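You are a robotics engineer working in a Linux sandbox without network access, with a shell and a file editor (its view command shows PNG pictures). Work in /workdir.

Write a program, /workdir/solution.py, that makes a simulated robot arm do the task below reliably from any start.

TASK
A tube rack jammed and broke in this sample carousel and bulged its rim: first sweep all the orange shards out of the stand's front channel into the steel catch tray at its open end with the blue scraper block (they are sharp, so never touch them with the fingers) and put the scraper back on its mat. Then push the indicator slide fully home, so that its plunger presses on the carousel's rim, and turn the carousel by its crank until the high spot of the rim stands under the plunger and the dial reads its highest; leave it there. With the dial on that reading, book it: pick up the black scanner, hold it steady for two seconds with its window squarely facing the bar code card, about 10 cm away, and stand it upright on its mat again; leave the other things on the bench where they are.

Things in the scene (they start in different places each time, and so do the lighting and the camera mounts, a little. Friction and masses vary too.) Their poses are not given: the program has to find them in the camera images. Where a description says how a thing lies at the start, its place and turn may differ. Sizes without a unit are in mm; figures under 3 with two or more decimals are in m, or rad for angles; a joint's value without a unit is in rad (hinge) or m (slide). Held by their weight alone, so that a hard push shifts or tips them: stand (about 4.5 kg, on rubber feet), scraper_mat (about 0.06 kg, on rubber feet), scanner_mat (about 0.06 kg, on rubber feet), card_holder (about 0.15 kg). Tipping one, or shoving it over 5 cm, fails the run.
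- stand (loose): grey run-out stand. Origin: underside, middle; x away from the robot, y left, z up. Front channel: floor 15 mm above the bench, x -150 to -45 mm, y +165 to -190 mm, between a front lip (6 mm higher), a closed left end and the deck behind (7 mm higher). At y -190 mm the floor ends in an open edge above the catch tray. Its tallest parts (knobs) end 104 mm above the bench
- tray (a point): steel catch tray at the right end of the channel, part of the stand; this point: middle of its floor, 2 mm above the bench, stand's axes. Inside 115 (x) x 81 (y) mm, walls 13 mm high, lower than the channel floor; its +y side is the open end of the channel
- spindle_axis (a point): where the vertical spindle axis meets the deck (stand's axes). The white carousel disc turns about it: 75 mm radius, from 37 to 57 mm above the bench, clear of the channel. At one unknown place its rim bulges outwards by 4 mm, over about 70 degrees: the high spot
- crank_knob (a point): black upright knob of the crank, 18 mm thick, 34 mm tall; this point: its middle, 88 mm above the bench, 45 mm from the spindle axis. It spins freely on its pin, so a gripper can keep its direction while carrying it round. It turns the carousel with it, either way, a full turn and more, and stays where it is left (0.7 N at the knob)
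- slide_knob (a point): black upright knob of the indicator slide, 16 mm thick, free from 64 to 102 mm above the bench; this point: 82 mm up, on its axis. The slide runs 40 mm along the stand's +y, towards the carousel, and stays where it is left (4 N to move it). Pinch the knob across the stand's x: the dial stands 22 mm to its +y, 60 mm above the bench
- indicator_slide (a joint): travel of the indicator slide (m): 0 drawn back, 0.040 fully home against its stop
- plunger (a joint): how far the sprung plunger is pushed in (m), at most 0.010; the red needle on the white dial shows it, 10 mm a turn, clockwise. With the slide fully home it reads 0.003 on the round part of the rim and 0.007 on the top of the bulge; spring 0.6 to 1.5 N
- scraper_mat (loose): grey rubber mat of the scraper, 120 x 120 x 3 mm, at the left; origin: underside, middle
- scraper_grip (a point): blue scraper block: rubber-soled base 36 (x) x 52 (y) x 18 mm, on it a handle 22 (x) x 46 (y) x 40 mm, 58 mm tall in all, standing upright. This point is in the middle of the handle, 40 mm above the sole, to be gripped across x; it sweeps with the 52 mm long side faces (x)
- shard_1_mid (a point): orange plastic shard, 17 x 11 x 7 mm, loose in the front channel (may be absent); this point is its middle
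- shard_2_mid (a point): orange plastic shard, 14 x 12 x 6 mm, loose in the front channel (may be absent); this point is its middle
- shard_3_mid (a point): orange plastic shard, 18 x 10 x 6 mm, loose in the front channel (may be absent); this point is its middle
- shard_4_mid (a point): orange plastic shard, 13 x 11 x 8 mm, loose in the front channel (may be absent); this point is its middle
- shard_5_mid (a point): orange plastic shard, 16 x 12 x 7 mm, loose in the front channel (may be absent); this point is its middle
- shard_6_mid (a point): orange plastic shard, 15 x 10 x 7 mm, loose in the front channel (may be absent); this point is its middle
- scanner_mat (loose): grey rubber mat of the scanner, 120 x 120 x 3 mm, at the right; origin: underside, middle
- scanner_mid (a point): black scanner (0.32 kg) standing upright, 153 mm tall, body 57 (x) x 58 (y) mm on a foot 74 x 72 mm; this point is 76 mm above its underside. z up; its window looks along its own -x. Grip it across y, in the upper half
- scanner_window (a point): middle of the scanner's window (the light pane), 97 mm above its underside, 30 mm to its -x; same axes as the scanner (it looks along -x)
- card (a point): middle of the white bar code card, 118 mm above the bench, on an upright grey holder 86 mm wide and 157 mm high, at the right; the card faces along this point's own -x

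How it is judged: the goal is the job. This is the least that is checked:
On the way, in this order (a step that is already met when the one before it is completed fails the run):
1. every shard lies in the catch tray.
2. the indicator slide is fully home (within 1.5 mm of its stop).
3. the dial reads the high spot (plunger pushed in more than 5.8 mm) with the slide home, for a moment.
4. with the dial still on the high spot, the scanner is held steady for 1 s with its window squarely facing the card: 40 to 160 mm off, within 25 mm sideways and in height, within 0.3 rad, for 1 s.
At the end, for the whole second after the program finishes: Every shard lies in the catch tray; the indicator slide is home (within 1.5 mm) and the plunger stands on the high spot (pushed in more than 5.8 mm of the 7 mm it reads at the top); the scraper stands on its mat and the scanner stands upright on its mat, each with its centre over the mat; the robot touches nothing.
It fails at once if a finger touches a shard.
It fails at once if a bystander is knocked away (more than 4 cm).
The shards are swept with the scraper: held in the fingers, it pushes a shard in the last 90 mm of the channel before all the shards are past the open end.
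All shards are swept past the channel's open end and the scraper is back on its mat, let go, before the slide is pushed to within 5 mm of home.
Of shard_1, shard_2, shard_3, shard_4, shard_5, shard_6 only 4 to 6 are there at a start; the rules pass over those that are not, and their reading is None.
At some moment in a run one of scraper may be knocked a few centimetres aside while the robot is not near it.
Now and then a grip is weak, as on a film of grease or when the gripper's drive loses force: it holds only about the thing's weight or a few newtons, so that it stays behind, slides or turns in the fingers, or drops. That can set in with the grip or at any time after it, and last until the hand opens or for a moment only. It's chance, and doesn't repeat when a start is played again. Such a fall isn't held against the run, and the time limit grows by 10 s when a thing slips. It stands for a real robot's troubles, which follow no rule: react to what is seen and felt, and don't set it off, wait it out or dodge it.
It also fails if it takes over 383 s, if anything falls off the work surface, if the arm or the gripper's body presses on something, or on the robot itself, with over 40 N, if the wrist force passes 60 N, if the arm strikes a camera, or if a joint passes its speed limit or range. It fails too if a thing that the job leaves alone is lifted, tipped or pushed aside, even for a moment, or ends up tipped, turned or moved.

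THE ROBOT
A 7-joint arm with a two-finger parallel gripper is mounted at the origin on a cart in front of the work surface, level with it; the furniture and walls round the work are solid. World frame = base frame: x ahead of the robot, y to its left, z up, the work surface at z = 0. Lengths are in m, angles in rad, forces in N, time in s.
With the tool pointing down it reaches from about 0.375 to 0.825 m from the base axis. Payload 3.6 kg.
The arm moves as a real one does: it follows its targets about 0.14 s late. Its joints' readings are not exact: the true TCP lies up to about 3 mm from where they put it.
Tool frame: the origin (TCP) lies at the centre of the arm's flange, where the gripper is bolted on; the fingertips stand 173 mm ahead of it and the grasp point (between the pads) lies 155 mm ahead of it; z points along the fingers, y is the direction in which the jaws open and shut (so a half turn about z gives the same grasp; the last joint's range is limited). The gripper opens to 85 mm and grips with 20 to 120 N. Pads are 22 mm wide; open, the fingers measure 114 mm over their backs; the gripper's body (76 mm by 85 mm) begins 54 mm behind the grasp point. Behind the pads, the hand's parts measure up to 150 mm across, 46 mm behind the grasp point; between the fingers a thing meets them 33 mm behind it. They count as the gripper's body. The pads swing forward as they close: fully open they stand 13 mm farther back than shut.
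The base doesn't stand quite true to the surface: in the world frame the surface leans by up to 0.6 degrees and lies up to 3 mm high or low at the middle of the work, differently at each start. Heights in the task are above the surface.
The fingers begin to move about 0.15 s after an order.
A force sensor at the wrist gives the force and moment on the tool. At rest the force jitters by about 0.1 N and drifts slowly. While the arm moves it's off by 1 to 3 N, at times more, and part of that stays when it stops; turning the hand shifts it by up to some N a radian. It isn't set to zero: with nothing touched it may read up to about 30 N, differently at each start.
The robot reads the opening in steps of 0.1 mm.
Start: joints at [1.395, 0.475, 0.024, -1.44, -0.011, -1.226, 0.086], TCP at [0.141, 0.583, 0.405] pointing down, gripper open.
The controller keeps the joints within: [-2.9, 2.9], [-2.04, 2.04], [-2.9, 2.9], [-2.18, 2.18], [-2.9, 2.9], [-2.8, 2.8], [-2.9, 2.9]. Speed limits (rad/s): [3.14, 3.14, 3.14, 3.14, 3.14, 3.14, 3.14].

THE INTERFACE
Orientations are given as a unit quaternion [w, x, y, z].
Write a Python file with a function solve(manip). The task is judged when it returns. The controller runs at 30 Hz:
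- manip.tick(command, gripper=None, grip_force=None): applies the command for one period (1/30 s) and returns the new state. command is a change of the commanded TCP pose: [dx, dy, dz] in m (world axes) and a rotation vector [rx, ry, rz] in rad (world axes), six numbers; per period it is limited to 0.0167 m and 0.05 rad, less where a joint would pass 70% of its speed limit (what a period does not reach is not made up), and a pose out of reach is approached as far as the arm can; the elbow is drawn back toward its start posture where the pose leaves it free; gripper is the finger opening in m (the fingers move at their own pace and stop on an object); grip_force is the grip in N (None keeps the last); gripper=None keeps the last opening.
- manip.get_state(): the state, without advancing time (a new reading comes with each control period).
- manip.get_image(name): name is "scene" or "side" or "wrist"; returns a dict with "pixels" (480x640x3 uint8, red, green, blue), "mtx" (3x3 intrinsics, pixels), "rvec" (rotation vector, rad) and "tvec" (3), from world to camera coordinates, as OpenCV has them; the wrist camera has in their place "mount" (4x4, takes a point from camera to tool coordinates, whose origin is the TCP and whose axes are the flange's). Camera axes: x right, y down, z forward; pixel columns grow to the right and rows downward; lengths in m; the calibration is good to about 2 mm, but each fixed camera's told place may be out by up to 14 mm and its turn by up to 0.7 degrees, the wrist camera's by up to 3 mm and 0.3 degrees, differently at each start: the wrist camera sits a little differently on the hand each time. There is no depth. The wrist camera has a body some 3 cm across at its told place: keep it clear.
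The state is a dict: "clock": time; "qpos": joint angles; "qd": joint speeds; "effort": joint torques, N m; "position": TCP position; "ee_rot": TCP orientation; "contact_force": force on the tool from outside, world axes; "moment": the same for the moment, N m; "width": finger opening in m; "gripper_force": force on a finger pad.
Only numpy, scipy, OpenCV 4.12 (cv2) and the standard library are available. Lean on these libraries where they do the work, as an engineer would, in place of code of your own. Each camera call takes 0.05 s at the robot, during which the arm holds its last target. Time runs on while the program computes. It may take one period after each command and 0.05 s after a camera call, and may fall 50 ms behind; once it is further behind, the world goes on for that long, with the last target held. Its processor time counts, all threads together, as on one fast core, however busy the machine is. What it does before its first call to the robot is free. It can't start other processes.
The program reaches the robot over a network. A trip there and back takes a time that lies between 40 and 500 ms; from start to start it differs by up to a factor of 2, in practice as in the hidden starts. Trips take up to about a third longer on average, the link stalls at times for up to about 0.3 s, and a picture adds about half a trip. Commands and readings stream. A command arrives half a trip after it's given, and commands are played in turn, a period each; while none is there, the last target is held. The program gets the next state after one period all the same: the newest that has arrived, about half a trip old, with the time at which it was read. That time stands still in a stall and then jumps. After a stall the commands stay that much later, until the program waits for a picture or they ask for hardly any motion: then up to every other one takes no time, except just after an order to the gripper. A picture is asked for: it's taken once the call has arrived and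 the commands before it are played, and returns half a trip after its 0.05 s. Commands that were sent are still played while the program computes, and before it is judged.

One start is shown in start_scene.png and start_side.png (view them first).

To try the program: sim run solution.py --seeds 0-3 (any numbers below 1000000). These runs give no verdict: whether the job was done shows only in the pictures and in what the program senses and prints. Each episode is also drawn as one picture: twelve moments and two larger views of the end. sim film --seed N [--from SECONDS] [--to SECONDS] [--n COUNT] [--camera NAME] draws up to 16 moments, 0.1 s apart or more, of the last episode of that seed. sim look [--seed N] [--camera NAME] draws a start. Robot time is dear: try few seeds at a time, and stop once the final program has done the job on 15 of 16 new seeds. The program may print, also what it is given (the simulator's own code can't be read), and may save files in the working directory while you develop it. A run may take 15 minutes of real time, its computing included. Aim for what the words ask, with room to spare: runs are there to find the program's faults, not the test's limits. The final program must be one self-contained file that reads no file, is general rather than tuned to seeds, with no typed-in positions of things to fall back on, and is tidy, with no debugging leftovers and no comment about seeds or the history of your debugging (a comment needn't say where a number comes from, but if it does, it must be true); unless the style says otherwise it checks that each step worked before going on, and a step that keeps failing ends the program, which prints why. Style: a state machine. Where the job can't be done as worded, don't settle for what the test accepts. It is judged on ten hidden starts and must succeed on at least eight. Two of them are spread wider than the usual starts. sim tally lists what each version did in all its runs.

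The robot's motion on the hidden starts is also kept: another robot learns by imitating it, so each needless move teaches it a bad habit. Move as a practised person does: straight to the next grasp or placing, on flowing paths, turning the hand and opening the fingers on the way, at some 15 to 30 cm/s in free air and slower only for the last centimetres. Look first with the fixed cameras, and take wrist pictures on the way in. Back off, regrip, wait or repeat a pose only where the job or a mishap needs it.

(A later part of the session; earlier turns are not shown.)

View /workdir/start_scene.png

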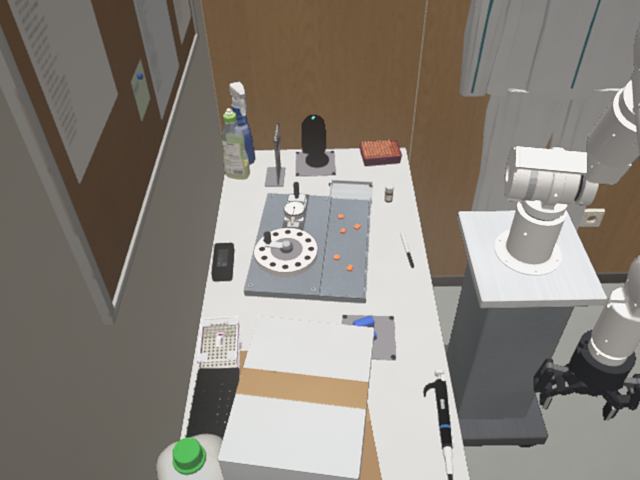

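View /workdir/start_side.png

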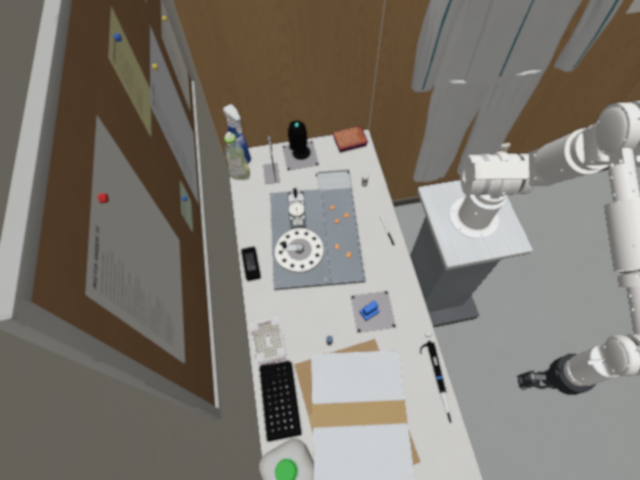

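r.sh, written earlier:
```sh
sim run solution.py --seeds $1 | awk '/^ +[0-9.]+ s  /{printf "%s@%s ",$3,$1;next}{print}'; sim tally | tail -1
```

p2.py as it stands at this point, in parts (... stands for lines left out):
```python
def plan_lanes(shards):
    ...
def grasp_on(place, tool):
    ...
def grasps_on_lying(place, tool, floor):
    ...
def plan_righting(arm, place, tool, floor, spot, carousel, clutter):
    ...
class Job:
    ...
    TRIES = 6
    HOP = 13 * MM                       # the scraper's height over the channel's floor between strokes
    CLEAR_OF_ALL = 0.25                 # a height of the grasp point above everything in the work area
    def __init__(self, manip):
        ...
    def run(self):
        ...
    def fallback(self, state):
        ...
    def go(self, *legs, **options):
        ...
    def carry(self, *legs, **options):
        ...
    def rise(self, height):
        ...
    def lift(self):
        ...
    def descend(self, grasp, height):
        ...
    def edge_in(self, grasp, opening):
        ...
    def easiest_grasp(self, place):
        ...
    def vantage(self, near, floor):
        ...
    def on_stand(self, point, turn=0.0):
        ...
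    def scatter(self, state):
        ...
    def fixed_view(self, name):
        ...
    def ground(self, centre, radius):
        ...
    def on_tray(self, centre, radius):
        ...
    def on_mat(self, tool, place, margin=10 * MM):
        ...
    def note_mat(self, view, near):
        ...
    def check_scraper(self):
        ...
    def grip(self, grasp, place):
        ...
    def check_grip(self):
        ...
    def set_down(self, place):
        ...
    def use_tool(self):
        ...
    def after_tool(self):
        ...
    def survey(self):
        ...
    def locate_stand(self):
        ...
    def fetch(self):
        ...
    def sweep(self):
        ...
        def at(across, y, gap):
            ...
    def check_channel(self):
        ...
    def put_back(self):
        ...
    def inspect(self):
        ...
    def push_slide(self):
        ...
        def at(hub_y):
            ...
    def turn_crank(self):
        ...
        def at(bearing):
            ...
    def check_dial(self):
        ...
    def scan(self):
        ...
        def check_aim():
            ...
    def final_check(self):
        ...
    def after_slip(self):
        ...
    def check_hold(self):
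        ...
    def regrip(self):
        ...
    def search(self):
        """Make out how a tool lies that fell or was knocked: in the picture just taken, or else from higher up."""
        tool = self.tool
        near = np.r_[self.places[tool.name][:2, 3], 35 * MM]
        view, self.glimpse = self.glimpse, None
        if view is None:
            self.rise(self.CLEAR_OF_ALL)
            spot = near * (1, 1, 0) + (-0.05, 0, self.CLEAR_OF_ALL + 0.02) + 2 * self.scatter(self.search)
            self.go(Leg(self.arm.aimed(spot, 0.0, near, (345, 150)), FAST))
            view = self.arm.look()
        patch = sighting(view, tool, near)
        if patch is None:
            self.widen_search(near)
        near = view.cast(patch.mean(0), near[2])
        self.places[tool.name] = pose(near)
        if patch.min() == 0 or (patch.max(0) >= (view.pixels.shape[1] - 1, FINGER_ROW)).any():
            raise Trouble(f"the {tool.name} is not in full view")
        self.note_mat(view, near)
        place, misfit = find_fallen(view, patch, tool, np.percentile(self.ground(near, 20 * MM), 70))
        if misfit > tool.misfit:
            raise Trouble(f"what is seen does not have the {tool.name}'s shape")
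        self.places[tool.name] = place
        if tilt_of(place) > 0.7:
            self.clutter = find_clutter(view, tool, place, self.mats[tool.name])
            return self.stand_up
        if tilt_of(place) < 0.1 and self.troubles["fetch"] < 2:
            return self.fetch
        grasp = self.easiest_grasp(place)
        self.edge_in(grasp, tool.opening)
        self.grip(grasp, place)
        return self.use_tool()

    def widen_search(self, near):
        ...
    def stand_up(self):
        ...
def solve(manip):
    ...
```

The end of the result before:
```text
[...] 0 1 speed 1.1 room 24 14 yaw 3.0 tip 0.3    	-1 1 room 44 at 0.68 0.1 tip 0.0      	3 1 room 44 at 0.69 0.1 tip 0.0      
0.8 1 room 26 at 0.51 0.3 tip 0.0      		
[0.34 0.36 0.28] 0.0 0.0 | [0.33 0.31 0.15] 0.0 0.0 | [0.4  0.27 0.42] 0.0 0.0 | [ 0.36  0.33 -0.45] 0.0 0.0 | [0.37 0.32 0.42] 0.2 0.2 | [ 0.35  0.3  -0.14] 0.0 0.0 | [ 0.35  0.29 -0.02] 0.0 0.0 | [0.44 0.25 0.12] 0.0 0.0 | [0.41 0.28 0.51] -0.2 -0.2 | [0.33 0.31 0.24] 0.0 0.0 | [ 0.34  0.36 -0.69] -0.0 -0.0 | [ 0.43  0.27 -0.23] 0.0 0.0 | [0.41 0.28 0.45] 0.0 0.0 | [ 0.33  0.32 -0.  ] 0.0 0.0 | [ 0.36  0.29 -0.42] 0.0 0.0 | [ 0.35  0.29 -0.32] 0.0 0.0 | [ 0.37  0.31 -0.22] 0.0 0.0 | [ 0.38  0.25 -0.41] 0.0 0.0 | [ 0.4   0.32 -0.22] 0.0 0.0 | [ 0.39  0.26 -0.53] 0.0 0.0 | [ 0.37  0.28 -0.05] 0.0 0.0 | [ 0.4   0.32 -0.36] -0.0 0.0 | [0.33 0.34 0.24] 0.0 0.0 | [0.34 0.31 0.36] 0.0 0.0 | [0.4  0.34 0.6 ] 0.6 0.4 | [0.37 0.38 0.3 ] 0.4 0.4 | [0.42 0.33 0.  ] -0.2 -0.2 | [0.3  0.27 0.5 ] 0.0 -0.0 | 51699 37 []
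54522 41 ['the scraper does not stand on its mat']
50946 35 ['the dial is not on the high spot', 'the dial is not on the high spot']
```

```bash
cd /workdir && sh r.sh 509,103
```

```text
seed 509: ran (118.51 s, 1.55 s of it while the program computed)
  peaks (forces smoothed over 0.04 s; joint_speed as a share of its limit): {'wrist_N': 30.03, 'joint_speed': 0.63}
  printed:
survey@0.0 locate_stand@0.0 fetch@4.4 sweep@8.0 sweep@12.9 check_channel@18.9 put_back@19.5 inspect@23.9              the scraper does not stand on its mat
fetch@27.1              the scraper is not seen standing there
search@30.2              what is seen does not have the scraper's shape
search@30.6 stand_up@33.0 fetch@47.0              the scraper is not seen standing there
search@48.0 stand_up@48.0              the grip went slack
search@53.3 stand_up@56.6 fetch@68.4              the scraper is not seen standing there
search@69.4 stand_up@69.4 fetch@84.3 inspect@85.3 push_slide@88.3 turn_crank@94.3              the dial reads 2.72 mm
check_dial@100.6              the dial reads 6.69 mm
fetch@103.7 scan@107.8 put_back@112.3 final_check@115.0     Done: shards in the tray, dial on the high spot, card scanned, tools on their mats.
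seed 103: ran (99.0 s, 1.56 s of it while the program computed)
  peaks (forces smoothed over 0.04 s; joint_speed as a share of its limit): {'wrist_N': 19.17, 'joint_speed': 0.47}
  printed:
survey@0.0 locate_stand@0.0 fetch@3.9 sweep@7.3 sweep@12.2 check_channel@18.1 put_back@18.6 inspect@22.6 push_slide@25.5 turn_crank@31.4              the dial reads 2.75 mm
check_dial@37.3              the dial reads 6.72 mm
fetch@40.3 scan@44.6 put_back@49.1 final_check@51.9              the scraper does not stand on its mat
fetch@53.4              the scraper is not seen standing there
search@57.3              what is seen does not have the scraper's shape
search@57.7 stand_up@59.9              the grip went slack
search@65.2 stand_up@67.4 fetch@82.6              the scraper is not seen standing there
search@83.5 stand_up@83.5 fetch@95.3 final_check@96.2     Done: shards in the tray, dial on the high spot, card scanned, tools on their mats.
seed 103 drawn, picture: /workdir/pics/film_96_103.png
seed 509 drawn, picture: /workdir/pics/film_96_509.png
2 run
version 23, solution.py as it stands: 2 runs, on seeds 103,509; peak wrist force 30 N, highest fall 3 mm, largest shift of a thing to be left alone 1 mm
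```

```bash
cd /workdir && sim film --seed 103 --from 57 --to 75 --n 16 --camera wrist; sim film --seed 509 --from 30 --to 57 --n 16 --camera wrist
```

View /workdir/pics/part_14_103.png

View /workdir/pics/part_15_509.png

```text
picture: /workdir/pics/part_14_103.png
picture: /workdir/pics/part_15_509.png
```

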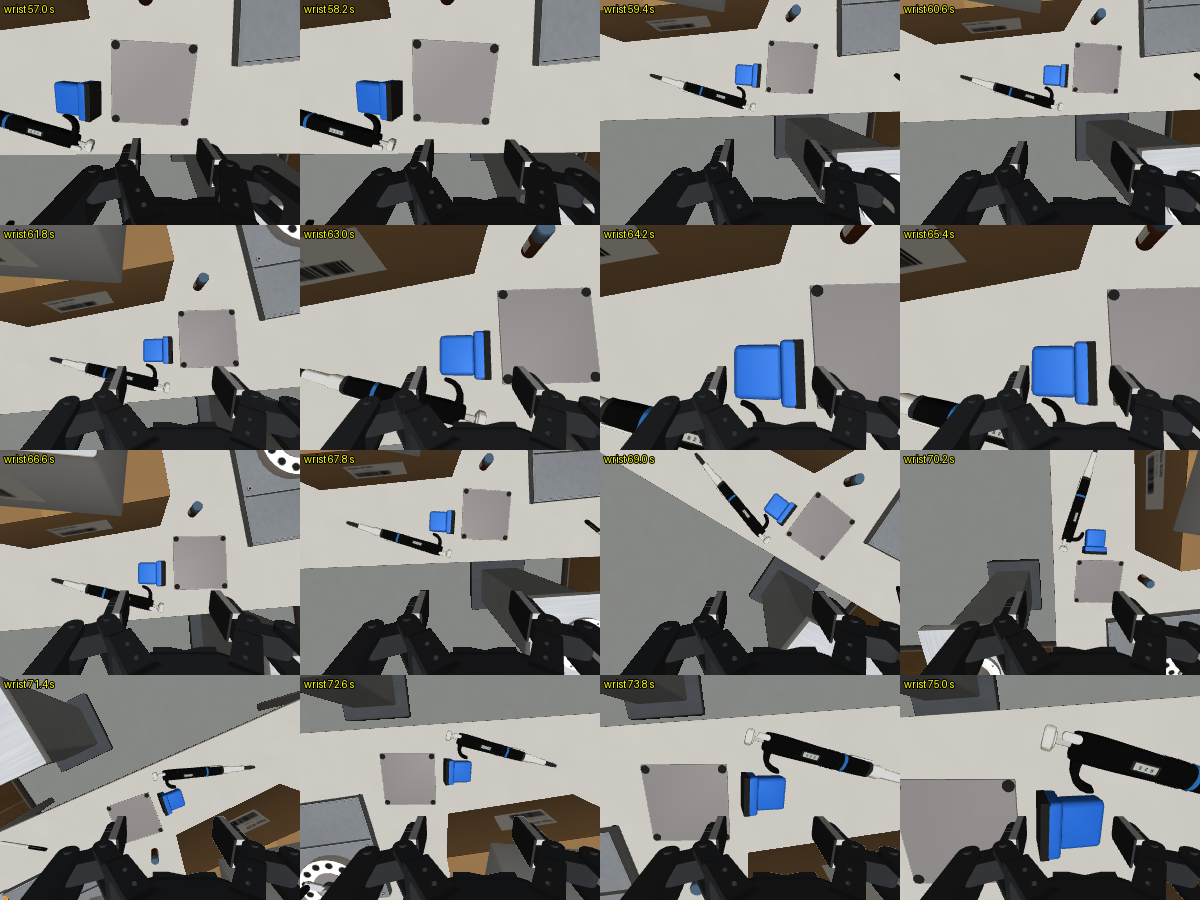

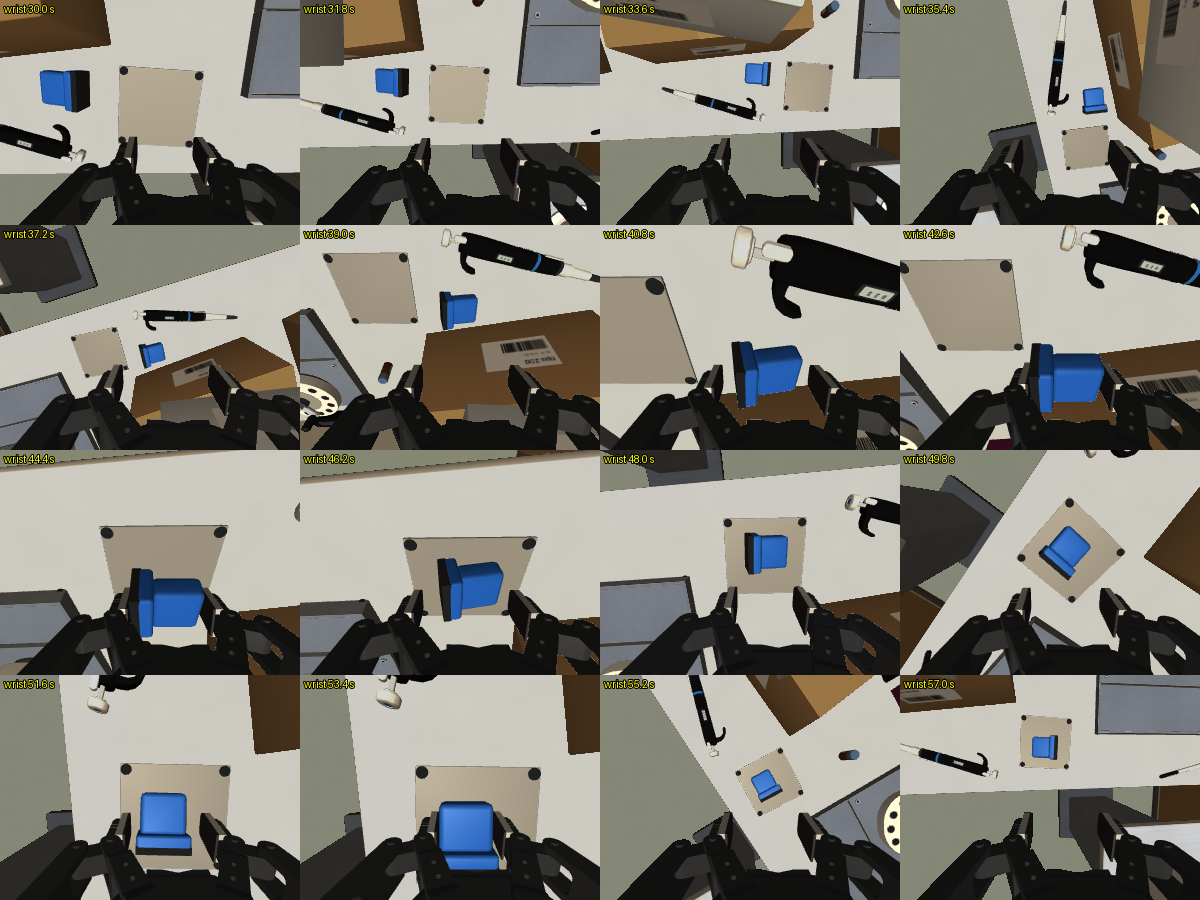

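```bash
cd /workdir && python3 - <<'E'
def rep(s,a,b):
    assert s.count(a)==1,(a,s.count(a)); return s.replace(a,b)
s=open('p2.py').read()
s=rep(s,'''2 * self.scatter(self.search)
''','''2 * self.scatter(self.search)
            spot += self.arm.away_from_walls(spot, 0.12, 70 * MM)
''')
open('p2.py','w').write(s)
E
sed -n 1,75p p1.py; sed -n '/^class Arm/,$p' p1.py
```

```bash
cd /workdir && sed -n '1,/def sweep/p' p2.py; sed -n '/def put_back/,/def inspect/p;/def after_slip/,$p' p2.py
```

```text
"""Clear the run-out stand, set the carousel's high spot under the dial, and book the reading.

The fixed cameras give a rough layout. Every grasp is then aimed from a wrist picture taken on the
way in, and every step is checked before the state machine (class Job) goes on to the next.
Lengths are in m, angles in rad, forces in N; poses are 4x4 matrices in the world frame.
"""
from collections import Counter, deque, namedtuple
from functools import cached_property
from itertools import combinations, permutations, product

import cv2
import numpy as np
from scipy import ndimage
from scipy.optimize import least_squares, minimize
from scipy.spatial import KDTree
from scipy.spatial.transform import Rotation

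MM = 1e-3
UP = np.array([0.0, 0.0, 1.0])

# The stand, in its own frame.
SCREWS = MM * np.array([[x, y, 25] for x in (-30, 120) for y in (154.7, -174.7)])
SPINDLE = MM * np.array([45, 60, 57])             # middle of the disc's top face
DISC_RADIUS, HOLE_CIRCLE, CRANK_RADIUS = 75 * MM, 60 * MM, 45 * MM
BULGE_HEIGHT, BULGE_SPAN = 4 * MM, np.radians(70)
PLUNGER_BEARING = -np.pi / 2                      # from the spindle
DIAL_HOME = MM * np.array([45, -65, 60])          # the needle's hub with the slide home
SLIDE_TRAVEL, KNOB_BEHIND_HUB = 40 * MM, 52 * MM
DIAL_TURN = 10 * MM
LEAST_AT_HOME, LEAST_ON_TOP = 2.6 * MM, 6.5 * MM  # dial readings that pass
CHANNEL_FLOOR, CHANNEL_X, CHANNEL_Y = 15 * MM, (-150 * MM, -45 * MM), (-190 * MM, 165 * MM)
DECK_TOP, STAND_X, STAND_Y = 22 * MM, (-156 * MM, 135 * MM), (-190 * MM, 170 * MM)
TRAY_X, TRAY_Y = (-157 * MM, -38 * MM), (-273 * MM, -190 * MM)

# The mats, the card holder and the scanner. The scanner's and the holder's x points the way
# the window looks when it reads the card.
MAT_TOP, MAT_HALF = 3 * MM, 60 * MM
MAT_DOTS = MM * np.array([[x, y, 3] for x in (-53.5, 53.5) for y in (-53.5, 53.5)])
CARD = MM * np.array([-13.5, 0, 118])
WINDOW = MM * np.array([30, 0, 97])
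LAMP, PANE = MM * np.array([[-0.3, 4.5, 153], [22.8, 0, 97]])     # the marks seen of it in the hand
LAMP_SPREAD = 3.4 * MM                            # standard deviation of the lamp along its length
READING_DISTANCE = 100 * MM
SCRAPER_HEIGHT, HANDLE_LENGTH = 58 * MM, 45 * MM
BLADE_HALF = 26 * MM                              # half the width that the scraper sweeps

# The hand.
GRASP_DEPTH, WRIST_DEPTH = 155 * MM, 300 * MM     # from the grasp point back to the flange, and to the wrist
FULLY_OPEN, KNOB_OPENING = 85 * MM, 42 * MM
WRIST_NEAREST = 0.405                             # how near the wrist can come to the base's axis
WRIST_RANGE = 2.5                                 # the most that the hand is turned either way
HAND_BALLS = MM * np.array([[0, 48, -46, 22], [0, -48, -46, 22], [70, -20, -125, 22],     # knuckles and camera,
                            [0, 0, -90, 48], [0, 0, -200, 50], [0, 0, -300, 65]])       # body, flange and wrist
OVERHANG = 35 * MM                                # room kept from a carton's foot, for what is stacked on it
TICK = 1 / 30
FAST, CARRY, SWEEP, NEAR, GENTLE = 0.27, 0.22, 0.16, 0.08, 0.03   # speeds, m/s


class Trouble(Exception):
    """A step did not work as planned; `then` is the state that puts it right, if the step knows."""

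    def __init__(self, reason, then=None):
        super().__init__(reason)
        self.then = then


# ---------------------------------------------------------------- geometry

def pose(position=(0, 0, 0), yaw=0.0, rotation=None):
    """A pose from a position and either a yaw or a scipy rotation."""
    result = np.eye(4)
    result[:3, :3] = (Rotation.from_euler("z", yaw) if rotation is None else rotation).as_matrix()
    result[:3, 3] = position
    return result

class Arm:
    """Moves the grasp point along smooth paths, works the fingers and takes wrist pictures."""

    TO_FLANGE = pose((0, 0, -GRASP_DEPTH))
    YIELD, DEAD_BAND = 0.2 * MM, 3.0          # giving way: speed per newton above the dead band

    def __init__(self, manip):
        self.manip = manip
        self.state = manip.get_state()
        self.target = self.measured()
        self.stride = np.zeros(3)
        self.trail = deque([self.target], 45)       # the latest targets, which the readings trail
        self.grip, self.shut_on = 0.0, 0.0          # the latest grip's force and width
        self.last_grip = self.target                # the hand's pose when it last felt that grip
        image = manip.get_image("wrist")
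        self.matrix, self.mount = np.array(image["mtx"]), calibrate_mount(image)
        self.looks = 0
        self.walls = KDTree(np.empty((0, 2)))       # x and y of the tall things seen on the bench

    def measured(self):
        turn = Rotation.from_quat(self.state["ee_rot"], scalar_first=True)
        return pose(self.state["position"], rotation=turn) @ inverse(self.TO_FLANGE)

    @property
    def force(self):
        return np.asarray(self.state["contact_force"])

    @property
    def width(self):
        return self.state["width"]

    @property
    def weak(self):
        return self.state["gripper_force"] < 0.35 * self.grip

    @property
    def emptied(self):
        return self.width < self.shut_on - 8 * MM

    def step(self, goal, opening=None, grip=None):
        self.stride = (goal @ self.TO_FLANGE - self.target @ self.TO_FLANGE)[:3, 3]
        self.state = self.manip.tick(np.r_[self.stride, turn_between(self.target, goal)],
                                     gripper=opening, grip_force=grip)
        self.target = goal
        self.trail.append(goal)
        if not (self.weak or self.emptied):
            self.last_grip = self.measured()

    def astray(self):
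        """Whether the arm is far from all its recent targets, as at the end of its reach or of a joint's range."""
        gaps = np.abs(np.array(self.trail) - self.measured())
        return ((gaps[:, :3, 3].max(1) > 30 * MM) | (gaps[:, :3, :3].max((1, 2)) > 0.15)).all()

    def hold(self, seconds):
        for _ in range(round(seconds / TICK)):
            self.step(self.target)

    def move(self, *legs, opening=None, holding=False, give=(), limit=28.0):
        """Follow the legs, setting the fingers' opening on the way.

        Gives way to forces along the axes in `give`. Stops if the hand meets more than `limit`,
        if the arm goes astray, or if, `holding` something, its grip goes weak or empty."""
        turns = np.array([wrist_turn(leg.goal) for leg in legs])
        if np.abs(turns).max() > WRIST_RANGE:
            raise Trouble("the wrist cannot turn that far")
        turns -= wrist_turn(self.target)
        if np.abs(turns).max() > 2.8:           # in two halves, lest the short way round wind the wrist up
            first = (np.abs(turns) > 2.8).argmax()
            goal = legs[first].goal
            halfway = pose(goal[:3, 3], -turns[first] / 2) @ pose(-goal[:3, 3]) @ goal
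            self.move(*legs[:first], Leg(halfway, legs[first].speed), opening=opening, holding=holding, limit=limit)
            legs = legs[first:]
        rest, offset = self.force, np.zeros(3)
        for goal in plan_path(self.target, legs):
            felt = self.force - rest
            if np.linalg.norm(felt) > limit:
                self.move(Leg(pose(4 * MM * felt / np.linalg.norm(felt)) @ self.measured(), FAST), limit=np.inf)
                raise Trouble(f"the hand met {np.linalg.norm(felt):.0f} N")
            if self.astray():
                self.hold(0.6)
                self.target = self.measured()
                self.trail.append(self.target)
                raise Trouble("the arm could not follow")
            if holding and (self.weak or self.emptied):
                self.brake()
                raise Trouble("the grip went slack")
            for axis in give:
                excess = felt @ axis - np.clip(felt @ axis, -self.DEAD_BAND, self.DEAD_BAND)
                offset += axis * excess * self.YIELD * TICK
            self.step(pose(offset) @ goal, opening)
            opening = None

    def press(self, direction, rest, force, reach):
        """Creep along a direction until the hand is pushed back with this force over `rest`."""
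        speed = 10 * MM
        for _ in range(round(reach / speed / TICK)):
            if (rest - self.force) @ direction > force:
                return
            self.step(pose(direction * speed * TICK) @ self.target)

    def brake(self):
        for _ in range(6):
            self.step(pose(0.65 * self.stride) @ self.target)

    def close(self, width, grip, tolerance=6 * MM, meanwhile=None):
        """Shut the fingers on a thing of this width; if the grip feels weak, open them a little and shut again.

        `meanwhile` is called while the fingers move."""
        self.grip = grip
        for _ in range(3):
            widths = {}
            self.step(self.target, 0.0, grip)
            opened = self.width
            if meanwhile:
                meanwhile()
            for _ in range(round(2.5 / TICK)):
                self.step(self.target)
                widths[self.state["clock"]] = self.width
                calm = 8 if self.weak else 2
                latest = [*widths.values()][-calm:]
                if self.width < opened - 2 * MM and len(latest) == calm and np.ptp(latest) < 0.5 * MM:
                    break
            if abs(self.width - width) > tolerance:
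                raise Trouble(f"the fingers shut to {self.width / MM:.0f} mm, not {width / MM:.0f} mm")
            if not self.weak:
                self.shut_on = self.width
                return
            self.release(width + 12 * MM)
            self.hold(0.5)
        raise Trouble("the grip stays weak")

    def release(self, opening):
        """Open the fingers; what is sent next is played after they have let go."""
        self.step(self.target, opening)
        self.hold(0.2)

    def camera(self, hand, pixels=None):
        return View(pixels, self.matrix, hand @ self.TO_FLANGE @ self.mount)

    def avoid(self, points):
        self.walls = KDTree(np.vstack([self.walls.data, points[:, :2]]))

    def away_from_walls(self, point, wanted, most):
        """The shift, of `most` at most, that brings a point `wanted` away from the nearest tall thing."""
        room, nearest = self.walls.query(point[:2])
        if not 0 < room < wanted:
            return np.zeros(3)
        return np.r_[point[:2] - self.walls.data[nearest], 0] / room * min(wanted - room, most)

    def awkwardness(self, hand):
        """How far a pose strays from the arm's easy range, leans away from the work, or comes near to things."""
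        x, y, _ = apply(hand, (0, 0, -WRIST_DEPTH))
        room = self.walls.query(apply(hand, HAND_BALLS[:, :3])[:, :2])[0] - HAND_BALLS[:, 3]
        squeeze = np.clip(OVERHANG - room, 0, None) / (12 * MM)
        turn = abs(wrist_turn(hand)) / WRIST_RANGE
        excess = [2.5 * (turn - 0.75), 1000 * (turn - 0.97), 4 * (abs(y) - abs(hand[1, 3])),
                  100 * (WRIST_NEAREST - np.hypot(x, y)), 30 * (np.hypot(x, y) - np.hypot(*hand[:2, 3]) - 0.05),
                  20 * (0.06 - self.camera(hand).frame[2, 3])]
        return np.clip(excess, 0, None).sum() + squeeze @ squeeze

    def roomiest(self, hand, skews, flips=(0.0,), tips=(0.0,)):
        """A pose turned about the fingers by a skew and a flip and tipped about the jaws, if that gives it room."""
        now, options = wrist_turn(self.target), []
        for skew, flip, tip in product(skews, flips, tips):
            option = hand @ pose(rotation=Rotation.from_euler("ZY", [skew + flip, tip]))
            effort = 3 * abs(skew) + 5 * abs(tip) + 0.7 * abs(wrist_turn(option) - now)
            options.append((self.awkwardness(option) + effort, option))
        return min(options, key=lambda option: option[0])[1]

    def aimed(self, position, yaw, point, pixel):
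        """The hand's pose at a position, leaning so that the wrist camera has a point at a pixel."""
        def leaning(lean):
            return pose(position, rotation=Rotation.from_euler("xyz", [np.pi + lean[0], lean[1], yaw]))
        return leaning(least_squares(lambda lean: self.camera(leaning(lean)).project(point) - pixel,
                                     np.zeros(2), bounds=(-0.6, 0.6), max_nfev=10).x)

    def look(self):
        """A wrist picture. The pause also squares the running target with the arm's readings."""
        self.hold(3 * TICK)
        image = self.manip.get_image("wrist")
        self.state = self.manip.get_state()
        self.looks += 1
        hand = self.measured()
        shift, turn = (hand - self.target)[:3, 3], turn_between(self.target, hand)
        trust = 1.0 if np.linalg.norm(shift) > 8 * MM or np.linalg.norm(turn) > 0.04 else max(1 / self.looks, 0.15)
        self.target = pose(self.target[:3, 3] + trust * shift,
                           rotation=Rotation.from_rotvec(trust * turn) * Rotation.from_matrix(self.target[:3, :3]))
        self.trail.append(self.target)
        return self.camera(hand, image["pixels"])
```

```text


# ---------------------------------------------------------------- the job

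def plan_lanes(shards):
    """The strokes (x and starting y, in the stand's frame) that clear these shards."""
    nearest, farthest = shards[:, 0].min(), shards[:, 0].max()
    front = CHANNEL_X[0] + BLADE_HALF + np.clip(nearest - CHANNEL_X[0] - 12 * MM, 5.5 * MM, 9 * MM)
    back = CHANNEL_X[1] - BLADE_HALF - np.clip(CHANNEL_X[1] - farthest - 12 * MM, 5.5 * MM, 9 * MM)
    single = np.clip((nearest + farthest) / 2, front, back)
    covered = (single == front or nearest > single - 12 * MM) and (single == back or farthest < single + 12 * MM)
    lanes = []
    for x in [single] if covered else [back, front]:
        rearmost = shards[np.abs(shards[:, 0] - x) < BLADE_HALF + 16 * MM, 1].max(initial=CHANNEL_Y[0] + 30 * MM)
        lanes.append((x, min(rearmost + 48 * MM, CHANNEL_Y[1] - 26 * MM)))
    return lanes


def grasp_on(place, tool):
    """The hand's pose that grips an upright or leaning tool from above, with the lesser turn of the wrist."""
    return within_reach(place @ hand_pose(tool.grip * UP, wrap(yaw_of(place), tool.symmetry) - yaw_of(place)))


def grasps_on_lying(place, tool, floor):
    """The ways to grip a lying tool, with level jaws and the fingertips above `floor`.

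    Yields the hand's pose, the width gripped, and how far the fingers lean towards the tool's foot."""
    axis = place[:3, 2]
    across = np.cross(UP, axis) / np.linalg.norm(np.cross(UP, axis))
    width = tool.width if tool is SCANNER or abs(place[:3, 1] @ across) > 0.7 else HANDLE_LENGTH
    ways = [(across, np.cross(across, axis) * np.cos(lean) - axis * np.sin(lean), 0.88 * tool.grip, width, lean)
            for lean in (-0.3, 0.0, 0.3, 0.5, 0.7)]
    if tool is SCRAPER:         # also from sole to top, with the hand upright or tipped to either side
        ways += [(np.cross(across, UP), across * np.sin(tip) - UP * np.cos(tip), SCRAPER_HEIGHT / 2, SCRAPER_HEIGHT, 0)
                 for tip in (0.0, -0.4, 0.4)]
    for (jaws, fingers, along, width, lean), flip in product(ways, (1, -1)):
        grasp = np.eye(4)
        grasp[:3] = np.c_[np.cross(flip * jaws, fingers), flip * jaws, fingers, apply(place, along * UP)]
        tips = apply(grasp, [(11 * MM, 0, 18 * MM), (-11 * MM, 0, 18 * MM)])[:, 2].min()
        intrusion = (tool.balls[:, 3] - apply(inverse(grasp) @ place, tool.balls[:, :3])[:, 2]).max()
        yield grasp @ pose((0, 0, -max((floor - tips) / -fingers[2], intrusion - 28 * MM, 0.0))), width, lean


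def plan_righting(arm, place, tool, floor, spot, carousel, clutter):
    """The easiest way to stand a lying tool on a spot or, failing that, to lay it there side-on to the robot.

    Returns the width gripped and the hand's poses at the grasp, halfway and at the end."""
    heading = yaw_of(pose(rotation=Rotation.align_vectors(UP, place[:3, 2])[0]) @ place)
    underside = np.r_[apply(place, tool.grip / 2 * UP)[:2], lowest_height(tool, place)]
    laid_there = np.linalg.norm(underside - spot) < 15 * MM and abs(place[:3, 2] @ spot) < 0.25
    plans = []
    for grasp, width, lean in grasps_on_lying(place, tool, floor):
        under_fingers = (np.abs(apply(inverse(grasp), clutter)[:, :2]) < (16 * MM, width / 2 + 22 * MM)).all(1)
        to_grip = arm.awkwardness(grasp) + min(under_fingers.sum() / 4, 5)
        for swing in np.linspace(-1.8, 1.8, 9):
            cost = to_grip + 0.3 * abs(swing)
            if lean > 0:
                goal = pose(spot, heading + swing)
                cost += arm.awkwardness(grasp_on(goal, tool)) + abs(lean - 0.5)
            else:
                goal = pose(spot + 3 * MM * UP, swing) @ pose(-underside) @ place
                cost += (20 if laid_there else 2) + 4 * abs(goal[:3, 2] @ spot)
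            end = goal @ inverse(place) @ grasp
            through_back = abs(wrist_turn(end) - wrist_turn(grasp)) > np.pi
            crowding = max(0.2 - np.linalg.norm(apply(end, (0, 0, -WRIST_DEPTH)) - carousel), 0)
            plans.append((cost + arm.awkwardness(end) + 30 * (through_back + crowding), width, grasp, end))
    _, width, grasp, end = min(plans, key=lambda plan: plan[0])
    return width, grasp, hand_pose(raised(end, 70 * MM)[:3, 3], yaw_of(grasp)), end


class Job:
    """The state machine. Each state does one step, checks it and returns the next state."""

    TRIES = 6
    HOP = 13 * MM                       # the scraper's height over the channel's floor between strokes
    CLEAR_OF_ALL = 0.25                 # a height of the grasp point above everything in the work area

    def __init__(self, manip):
        self.manip = manip
        self.arm = Arm(manip)
        self.stand = self.holder = self.hub = None
        self.slope = 0.0                    # of the bench, along the channel
        self.skim = 2.2 * MM                # the scraper's height over the floor at the end of a stroke
        self.spindle_seen_by = {}           # by fixed camera
        self.places, self.mats = {}, {}     # by tool name: its last known pose; its mat's pose
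        self.tool = SCRAPER                 # the tool in use, or next to be used
        self.gripped = self.held = None     # its pose in the hand when gripped, and now
        self.by_feel = False                # gripped without a picture, so that the next one sets that pose
        self.glimpse = None                 # a wrist picture of it that did not show it standing
        self.clutter = None                 # points of the things round it, when it lies on its side
        self.lanes = []
        self.side_misfit = 3.5 * MM         # the most that the standing scraper shows in the side camera
        self.scanned = False
        self.lead_in = []                   # a retreat that the next move flows out of
        self.troubles = Counter()

    def run(self):
        state = self.survey
        while state:
            print(f"{self.arm.state['clock']:5.1f} s  {state.__name__}")
            try:
                state = state()
            except Trouble as trouble:
                print(f"         {trouble}")
                self.troubles[state.__name__] += 1
                if self.troubles[state.__name__] >= self.TRIES:
                    print(f"Giving up: {state.__name__} failed {self.TRIES} times, last because {trouble}.")
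                    return
                if state in (self.push_slide, self.turn_crank) and self.arm.target[2, 3] < 0.13:
                    self.arm.release(KNOB_OPENING)
                    self.rise(0.18)
                state = trouble.then or self.fallback(state)
        print("Done: shards in the tray, dial on the high spot, card scanned, tools on their mats.")

    def fallback(self, state):
        """Where to go on from after a trouble that names no remedy."""
        if self.held is not None and state not in (self.check_hold, self.stand_up):
            return self.check_hold
        if self.held is not None or state in (self.fetch, self.regrip, self.search, self.stand_up):
            if self.held is not None:
                self.places[self.tool.name], self.held = self.arm.measured() @ self.held, None
            self.arm.release(np.clip(self.arm.width + 12 * MM, self.tool.opening, FULLY_OPEN))
            return self.search
        return self.inspect if state == self.push_slide else state

    # ------------------------------------------------------------ moving and looking

    def go(self, *legs, **options):
        legs, self.lead_in = self.lead_in + list(legs), []
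        self.arm.move(*legs, **options)

    def carry(self, *legs, **options):
        """Move the held tool: the legs give its poses, not the hand's."""
        self.go(*(leg._replace(goal=leg.goal @ inverse(self.held)) for leg in legs), holding=True, **options)

    def rise(self, height):
        """Have the next move begin by climbing straight up to this height."""
        climb = height - self.arm.target[2, 3]
        self.lead_in = [Leg(raised(self.arm.target, climb), FAST, climb / 3)] if climb > 5 * MM else []

    def lift(self):
        """Have the next move begin by lifting the held tool to where it can travel.

        From the bench or a mat, that is high enough for the fingers to clear a tool that stays behind."""
        place = self.arm.target @ self.held
        ground = self.ground(place[:3, 3], self.tool.foot).max()
        climb = ground + (self.HOP if ground > self.stand[2, 3] + 10 * MM else self.tool.lift) - place[2, 3]
        self.lead_in = [Leg(raised(self.arm.target, climb), 0.18, climb / 3.5)] if climb > 3 * MM else []

    def descend(self, grasp, height):
        """Come in along the fingers from this far back, slowing for the last centimetre."""
        self.go(Leg(grasp @ pose((0, 0, -height)), FAST, 20 * MM), Leg(grasp @ pose((0, 0, -12 * MM)), 0.16),
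                Leg(grasp, NEAR), limit=18)

    def edge_in(self, grasp, opening):
        """Come in to a tool that is out of its place, slowly enough to stop on whatever lies beside it."""
        here, legs = self.arm.target, []
        if abs(wrist_turn(grasp) - wrist_turn(here)) > 0.8:         # turn first, where the camera can swing
            spot = here[:3, 3] + self.arm.away_from_walls(here[:3, 3], 0.13, 60 * MM)
            legs = [Leg(within_reach(hand_pose(spot, yaw_of(hand))), FAST, 20 * MM) for hand in (here, grasp)]
        above = grasp @ pose((0, 0, -85 * MM))
        legs += [Leg(raised(above, max(here[2, 3] - above[2, 3], 0)), CARRY, 30 * MM),
                 Leg(grasp @ pose((0, 0, -40 * MM)), 0.12), Leg(grasp, 0.04)]
        self.go(*legs, opening=opening, limit=12)

    def easiest_grasp(self, place):
        """The grasp from above on a standing tool. The scraper may be taken askew, since the pads square it."""
        grasp = grasp_on(place, self.tool)
        if self.tool is not SCRAPER:
            return grasp
        tips = (0.0,) if self.lanes else (0.0, -0.3, 0.3)           # sweeping needs the hand upright
        return self.arm.roomiest(grasp, np.linspace(-0.4, 0.4, 5), (0.0, np.pi), tips)

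    def vantage(self, near, floor):
        """The spot to look down on, and the hand's turn there, for a tool thought to be at `near`.

        One that is beyond its mat, among the other things on the bench, is looked at from over the mat."""
        x, y, _ = near[:3, 3]
        mat_y = self.mats.get(self.tool.name, near)[1, 3]
        if self.tool.name in self.mats and np.hypot(*(self.arm.target - near)[:2, 3]) < 30 * MM:
            return hand_pose((x, y, floor), yaw_of(self.arm.target))
        beyond = (y - mat_y) * np.sign(mat_y) > 30 * MM
        hand = hand_pose((x, mat_y if beyond else y, floor), 0.0 if beyond else wrap(yaw_of(near), self.tool.symmetry))
        return self.arm.roomiest(raised(hand, 0.1), np.linspace(-0.6, 0.6, 7)) @ pose((0, 0, 0.1))

    def on_stand(self, point, turn=0.0):
        return hand_pose(apply(self.stand, point), yaw_of(self.stand) + turn)

    def scatter(self, state):
        """A sidestep that gives a repeated look a new point of view."""
        tries = self.troubles[state.__name__]
        return (ring(2.4 * tries, 25 * MM) + 15 * MM * UP) * min(tries, 1)

    def fixed_view(self, name):
        """A fixed camera's picture, its pose shifted to agree with the wrist camera about the stand."""
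        view = View.fixed(self.manip.get_image(name))
        view.frame = pose(apply(self.stand, SPINDLE) - self.spindle_seen_by[name]) @ view.frame
        return view

    def ground(self, centre, radius):
        """The surface's height at a point and on two circles round it."""
        points = centre + np.vstack([np.zeros(3)] + [ring(np.arange(24) * np.pi / 12, r) for r in (radius / 2, radius)])
        x, y, _ = apply(inverse(self.stand), points).T
        heights = np.full(len(points), self.stand[2, 3])
        for mat in self.mats.values():
            offsets = np.abs(apply(inverse(mat), points)[:, :2]).max(1)
            heights[offsets < 2 * MAT_HALF] = mat[2, 3]
            heights[offsets < MAT_HALF] += MAT_TOP
        for (x0, x1), (y0, y1), height in ((TRAY_X, TRAY_Y, CHANNEL_FLOOR), (STAND_X, STAND_Y, DECK_TOP),
                                           (CHANNEL_X, CHANNEL_Y, CHANNEL_FLOOR)):
            heights[(x > x0) & (x < x1) & (y > y0) & (y < y1)] = self.stand[2, 3] + height
        return heights

    def on_tray(self, centre, radius):
        x, y, _ = apply(inverse(self.stand), centre)
        return TRAY_X[0] - radius < x < TRAY_X[1] + radius and TRAY_Y[0] - radius < y < TRAY_Y[1] + radius

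    def on_mat(self, tool, place, margin=10 * MM):
        return np.abs(apply(inverse(self.mats[tool.name]), place[:3, 3])[:2]).max() < MAT_HALF - margin

    def note_mat(self, view, near):
        if self.tool.name not in self.mats:
            mat = find_mat(view, near)
            if mat is None:
                raise Trouble(f"the {self.tool.name}'s mat is not in the wrist picture")
            self.mats[self.tool.name] = mat

    def check_scraper(self):
        """Make sure, with the side camera, that the scraper stands on its mat."""
        near = self.places["scraper"][:3, 3]
        place, misfit = find_upright(self.fixed_view("side"), SCRAPER, near, 0.2, near[2])
        if misfit > self.side_misfit or (place is not None and not self.on_mat(SCRAPER, place)):
            self.tool = SCRAPER
            self.places["scraper"] = pose(near) if place is None else place
            raise Trouble("the scraper does not stand on its mat", self.fetch)

    # ------------------------------------------------------------ gripping

    def grip(self, grasp, place):
        """Shut the fingers on the tool, which the pads centre and square between them."""
        self.arm.close(self.tool.width, self.tool.force)
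        up = grasp[:3, :3].T @ place[:3, 2]
        x, _, z = (inverse(self.arm.measured()) @ place)[:3, 3]
        spin = 0.0 if grasp[:3, 0] @ place[:3, 0] > 0 else np.pi
        turn = Rotation.from_euler("zxy", [spin, np.pi, np.arctan2(-up[0], -up[2])])
        self.gripped = pose((x, 0, z), rotation=turn)
        self.held = self.gripped
        self.lift()

    def check_grip(self):
        """Take a wrist picture, and from it the tool's pose in the hand.

        Returns the picture, and whether the tool has slipped or is weakly held."""
        view = self.arm.look()
        if self.arm.emptied:
            last, self.held = self.arm.last_grip @ self.held, None
            self.places[self.tool.name] = pose(last[:3, 3] * (1, 1, 0), yaw_of(last))
            self.rise(self.tool.grip + 0.09)
            raise Trouble(f"the {self.tool.name} is out of the fingers", self.fetch)
        self.held, slipped = find_in_hand(view, self.arm.measured(), self.tool, self.gripped)
        if self.by_feel and np.abs(self.held - self.gripped)[:3, 3].max() < 8 * MM:
            self.gripped, slipped = self.held, False
        self.by_feel = False
        return view, slipped or self.arm.weak

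    def set_down(self, place):
        self.carry(Leg(place, GENTLE))
        self.arm.release(self.tool.opening)
        self.places[self.tool.name], self.held = place, None
        self.lead_in = [Leg(self.arm.target @ pose((0, 0, -75 * MM)), FAST, 30 * MM)]

    def use_tool(self):
        """The state that comes next with the tool in the hand."""
        if self.tool is SCRAPER:
            return self.sweep if self.lanes else self.put_back
        return self.put_back if self.scanned else self.scan

    def after_tool(self):
        """The state that comes next with the tool back on its mat."""
        return self.final_check if self.scanned else self.inspect

    # ------------------------------------------------------------ states: the job

    def survey(self):
        """Get the rough layout from the fixed cameras."""
        side, scene = (View.fixed(self.manip.get_image(name)) for name in ("side", "scene"))
        stand, score = rough_stand(side, side.cast(side.matrix[:2, 2], 0.0), 0.3, np.radians(np.arange(-30, 31, 2.5)))
        if score < 0.4:
            raise Trouble("the stand is not in the side picture")
        other, _ = rough_stand(scene, apply(stand, SPINDLE * (1, 0, 1)), 0.05, [yaw_of(stand)])
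        self.spindle_seen_by = {"side": apply(stand, SPINDLE), "scene": apply(other, SPINDLE)}
        scene.frame = pose((stand - other)[:3, 3]) @ scene.frame
        for tool, leftwards in ((SCRAPER, 1), (SCANNER, -1)):
            fits = (find_upright(view, tool, apply(stand, (0, leftwards * 0.35, 0)), 0.35, MAT_TOP)
                    for view in (side, scene))
            place, misfit = next((fit for fit in fits if fit[1] < 15 * MM), (None, None))
            if place is None:
                raise Trouble(f"the {tool.name} is in neither fixed camera's picture")
            if tool is SCRAPER:
                self.places[tool.name], self.side_misfit = place, max(self.side_misfit, misfit + 1.5 * MM)
            else:
                self.places[tool.name] = pose(place[:3, 3])         # too round to show its turn
        self.holder, _ = find_holder([side, scene], 0.0, apply(stand, (0.12, -0.29, 0)), 0.13, 6.5 * MM,
                                     np.radians(np.arange(-45, 46, 10)))
        self.stand = stand
        return self.locate_stand

    def locate_stand(self):
        """On the way to the scraper, glance at the stand and the shards."""
        spot = self.places["scraper"][:3, 3] + (-0.01, 0, 0.27) + self.scatter(self.locate_stand)
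        self.go(Leg(self.arm.aimed(spot, 0.15, apply(self.stand, (0, 0, DECK_TOP)), (450, 130)), FAST),
                opening=SCRAPER.opening)
        view = self.arm.look()
        stand, _ = refine_stand(view, self.stand, np.array([np.mean(CHANNEL_X), 0, CHANNEL_FLOOR]), rough=True)
        shards = find_shards(view, stand)
        if len(shards) == 0:
            raise Trouble("no shards are in the wrist picture")
        shift = pose((apply(stand, SPINDLE) - apply(self.stand, SPINDLE)) * (1, 1, 0))
        self.places = {name: shift @ place for name, place in self.places.items()}
        self.stand, self.holder, self.lanes = stand, shift @ self.holder, plan_lanes(shards)
        self.arm.avoid(find_cartons(view, np.r_[spot[:2], stand[2, 3]]))
        return self.fetch

    def fetch(self):
        """Look at the tool on the way in, then grip it."""
        tool, near = self.tool, self.places[self.tool.name]
        floor = self.ground(near[:3, 3], 0.0)[0]
        back_off = (15 * MM, 0, 0.132) if tool is SCRAPER else (30 * MM, 0, 0.232)
        self.go(Leg(within_reach(self.vantage(near, floor) @ inverse(pose(back_off))), FAST), opening=tool.opening)
        view = self.arm.look()
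        self.note_mat(view, near[:3, 3])
        if tool is SCRAPER:
            self.arm.avoid(find_cartons(view, self.mats[tool.name][:3, 3]))
        floor = self.ground(near[:3, 3], 0.0)[0]
        place, misfit = find_upright(view, tool, near[:3, 3], 0.13, floor)
        if place is not None and misfit < 3 * tool.misfit:
            under = self.ground(place[:3, 3], tool.foot)
            leaning = self.ground(place[:3, 3], 4 * MM).min() < under.max() - MM
            if leaning or abs(under[0] - floor) > MM:
                floor = (under.min() + under.max()) / 2 if leaning else under[0]
                place, misfit = find_upright(view, tool, place[:3, 3], 0.13, floor)
            if leaning and place is not None:
                place, misfit = refit_leaning(view, tool, place)
        if misfit > tool.misfit or tilt_of(place) > 0.25:
            self.places[tool.name] = near if place is None else pose(place[:3, 3])
            self.glimpse = view
            raise Trouble(f"the {tool.name} is not seen standing there", self.search)
        self.places[tool.name] = place
        if self.use_tool() == self.put_back and self.on_mat(tool, place, margin=35 * MM):
            self.side_misfit = np.inf           # seen from close by, which outweighs a hazy outline
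            return self.after_tool()
        grasp = self.easiest_grasp(place)
        if self.on_mat(tool, place, margin=0.0) and abs(wrist_turn(grasp) - wrist_turn(self.arm.target)) < 1.2:
            self.descend(grasp, 55 * MM)
        else:
            self.edge_in(grasp, tool.opening)
        self.grip(grasp, place)
        return self.use_tool()

    def sweep(self):
    def put_back(self):
        """Carry the tool to the middle of its mat, stand it there and let go."""
        spot = apply(self.mats[self.tool.name], MAT_TOP * UP)
        hand = pose(spot, yaw_of(self.arm.target @ self.held)) @ inverse(self.held)
        down = pose(spot, yaw_of(self.arm.roomiest(hand, np.linspace(-0.6, 0.6, 7)) @ self.held))
        self.carry(Leg(raised(down, 28 * MM), CARRY, 20 * MM), Leg(raised(down, 9 * MM), 0.1))
        _, slipped = self.check_grip()
        self.set_down(raised(down, 2.5 * MM if slipped else 0.8 * MM))
        return self.after_tool()

    def inspect(self):
    def after_slip(self):
        """A tool that hangs firmly after a short slide can be used as it is; otherwise it is taken afresh."""
        slide = self.held[2, 3] - self.gripped[2, 3]
        firm = self.tool is SCANNER and not self.arm.weak and slide < 12 * MM and self.troubles["scan"] < 1
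        return self.use_tool() if firm else self.regrip

    def check_hold(self):
        """After a jolt or a slack grip, see how the tool lies in the hand."""
        _, slipped = self.check_grip()
        if slipped:
            return self.after_slip()
        self.lift()
        return self.use_tool()

    def regrip(self):
        """Stand the tool on the nearest flat ground on the way to its mat, and grip it afresh."""
        tool, place = self.tool, self.arm.target @ self.held
        for spot in np.linspace(place[:3, 3], self.mats[tool.name][:3, 3], 40):
            ground = self.ground(spot, tool.foot)
            if np.ptp(ground) < 4 * MM and not self.on_tray(spot, tool.foot):
                break
        flat = pose(np.r_[spot[:2], ground.max() + 0.5 * MM], yaw_of(place))
        self.go(Leg(pose((flat - place)[:3, 3] * (1, 1, 0)) @ self.arm.target, NEAR, 5 * MM),
                Leg(flat @ inverse(self.held), GENTLE), limit=18)
        if self.arm.emptied:
            raise Trouble(f"the {tool.name} dropped")
        self.places[tool.name], self.held = flat, None
        self.arm.release(tool.width + 16 * MM)
        grasp = grasp_on(flat, tool)
        self.go(Leg(grasp, NEAR), limit=18)
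        self.grip(grasp, flat)
        self.by_feel = True
        return self.use_tool()

    def search(self):
        """Make out how a tool lies that fell or was knocked: in the picture just taken, or else from higher up."""
        tool = self.tool
        near = np.r_[self.places[tool.name][:2, 3], 35 * MM]
        view, self.glimpse = self.glimpse, None
        if view is None:
            self.rise(self.CLEAR_OF_ALL)
            spot = near * (1, 1, 0) + (-0.05, 0, self.CLEAR_OF_ALL + 0.02) + 2 * self.scatter(self.search)
            spot += self.arm.away_from_walls(spot, 0.12, 70 * MM)
            self.go(Leg(self.arm.aimed(spot, 0.0, near, (345, 150)), FAST))
            view = self.arm.look()
        patch = sighting(view, tool, near)
        if patch is None:
            self.widen_search(near)
        near = view.cast(patch.mean(0), near[2])
        self.places[tool.name] = pose(near)
        if patch.min() == 0 or (patch.max(0) >= (view.pixels.shape[1] - 1, FINGER_ROW)).any():
            raise Trouble(f"the {tool.name} is not in full view")
        self.note_mat(view, near)
        place, misfit = find_fallen(view, patch, tool, np.percentile(self.ground(near, 20 * MM), 70))
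        if misfit > tool.misfit:
            raise Trouble(f"what is seen does not have the {tool.name}'s shape")
        self.places[tool.name] = place
        if tilt_of(place) > 0.7:
            self.clutter = find_clutter(view, tool, place, self.mats[tool.name])
            return self.stand_up
        if tilt_of(place) < 0.1 and self.troubles["fetch"] < 2:
            return self.fetch
        grasp = self.easiest_grasp(place)
        self.edge_in(grasp, tool.opening)
        self.grip(grasp, place)
        return self.use_tool()

    def widen_search(self, near):
        """Ask the side camera where the tool went."""
        side = self.fixed_view("side")
        spots = [side.cast(patch.mean(0), near[2]) for patch in self.tool.patches(side, near)]
        spots = [spot for spot in spots if np.linalg.norm(spot - near) < 0.3]
        self.places[self.tool.name] = pose(min(spots, key=lambda spot: np.linalg.norm(spot - near), default=near))
        raise Trouble(f"the {self.tool.name} is not in the wrist picture")

    def stand_up(self):
        """Grip a lying tool at a slant, turn it in the air as planned and put it on its mat."""
        tool, place = self.tool, self.places[self.tool.name]
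        ground = self.ground(apply(place, tool.grip * UP), 30 * MM).max()
        among_shards = ground > self.stand[2, 3] + 10 * MM and tool is SCRAPER
        spot = apply(self.mats[tool.name], (MAT_TOP + 2 * MM) * UP)
        spot += self.arm.away_from_walls(spot, 0.13, 20 * MM)
        floor = ground + (9 * MM if among_shards else 4 * MM)
        width, grasp, halfway, end = plan_righting(self.arm, place, tool, floor, spot, apply(self.stand, SPINDLE),
                                                   self.clutter)
        opening = FULLY_OPEN if tool is SCANNER else width + 16 * MM
        self.edge_in(grasp, opening)
        self.arm.close(width, 1.6 * tool.force, tolerance=12 * MM)
        self.held = inverse(grasp) @ place
        self.go(Leg(raised(grasp, 70 * MM), 0.15, 20 * MM), Leg(halfway, 0.15, 30 * MM),
                Leg(raised(end, 60 * MM), 0.15, 20 * MM), Leg(raised(end, 14 * MM), NEAR), Leg(end, GENTLE),
                holding=True, limit=40)
        self.arm.press(-UP, self.arm.force, 3.0, 5 * MM)
        self.arm.release(opening)
        self.places[tool.name], self.held = pose(spot), None
        clear = self.arm.target @ pose((0, 0, -45 * MM))
        above = hand_pose(spot + (tool.grip + 85 * MM) * UP, yaw_of(end))
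        self.go(Leg(clear, 0.15, 15 * MM), Leg(raised(clear, 40 * MM), FAST, 20 * MM), Leg(above, FAST))
        return self.fetch


def solve(manip):
    Job(manip).run()
```

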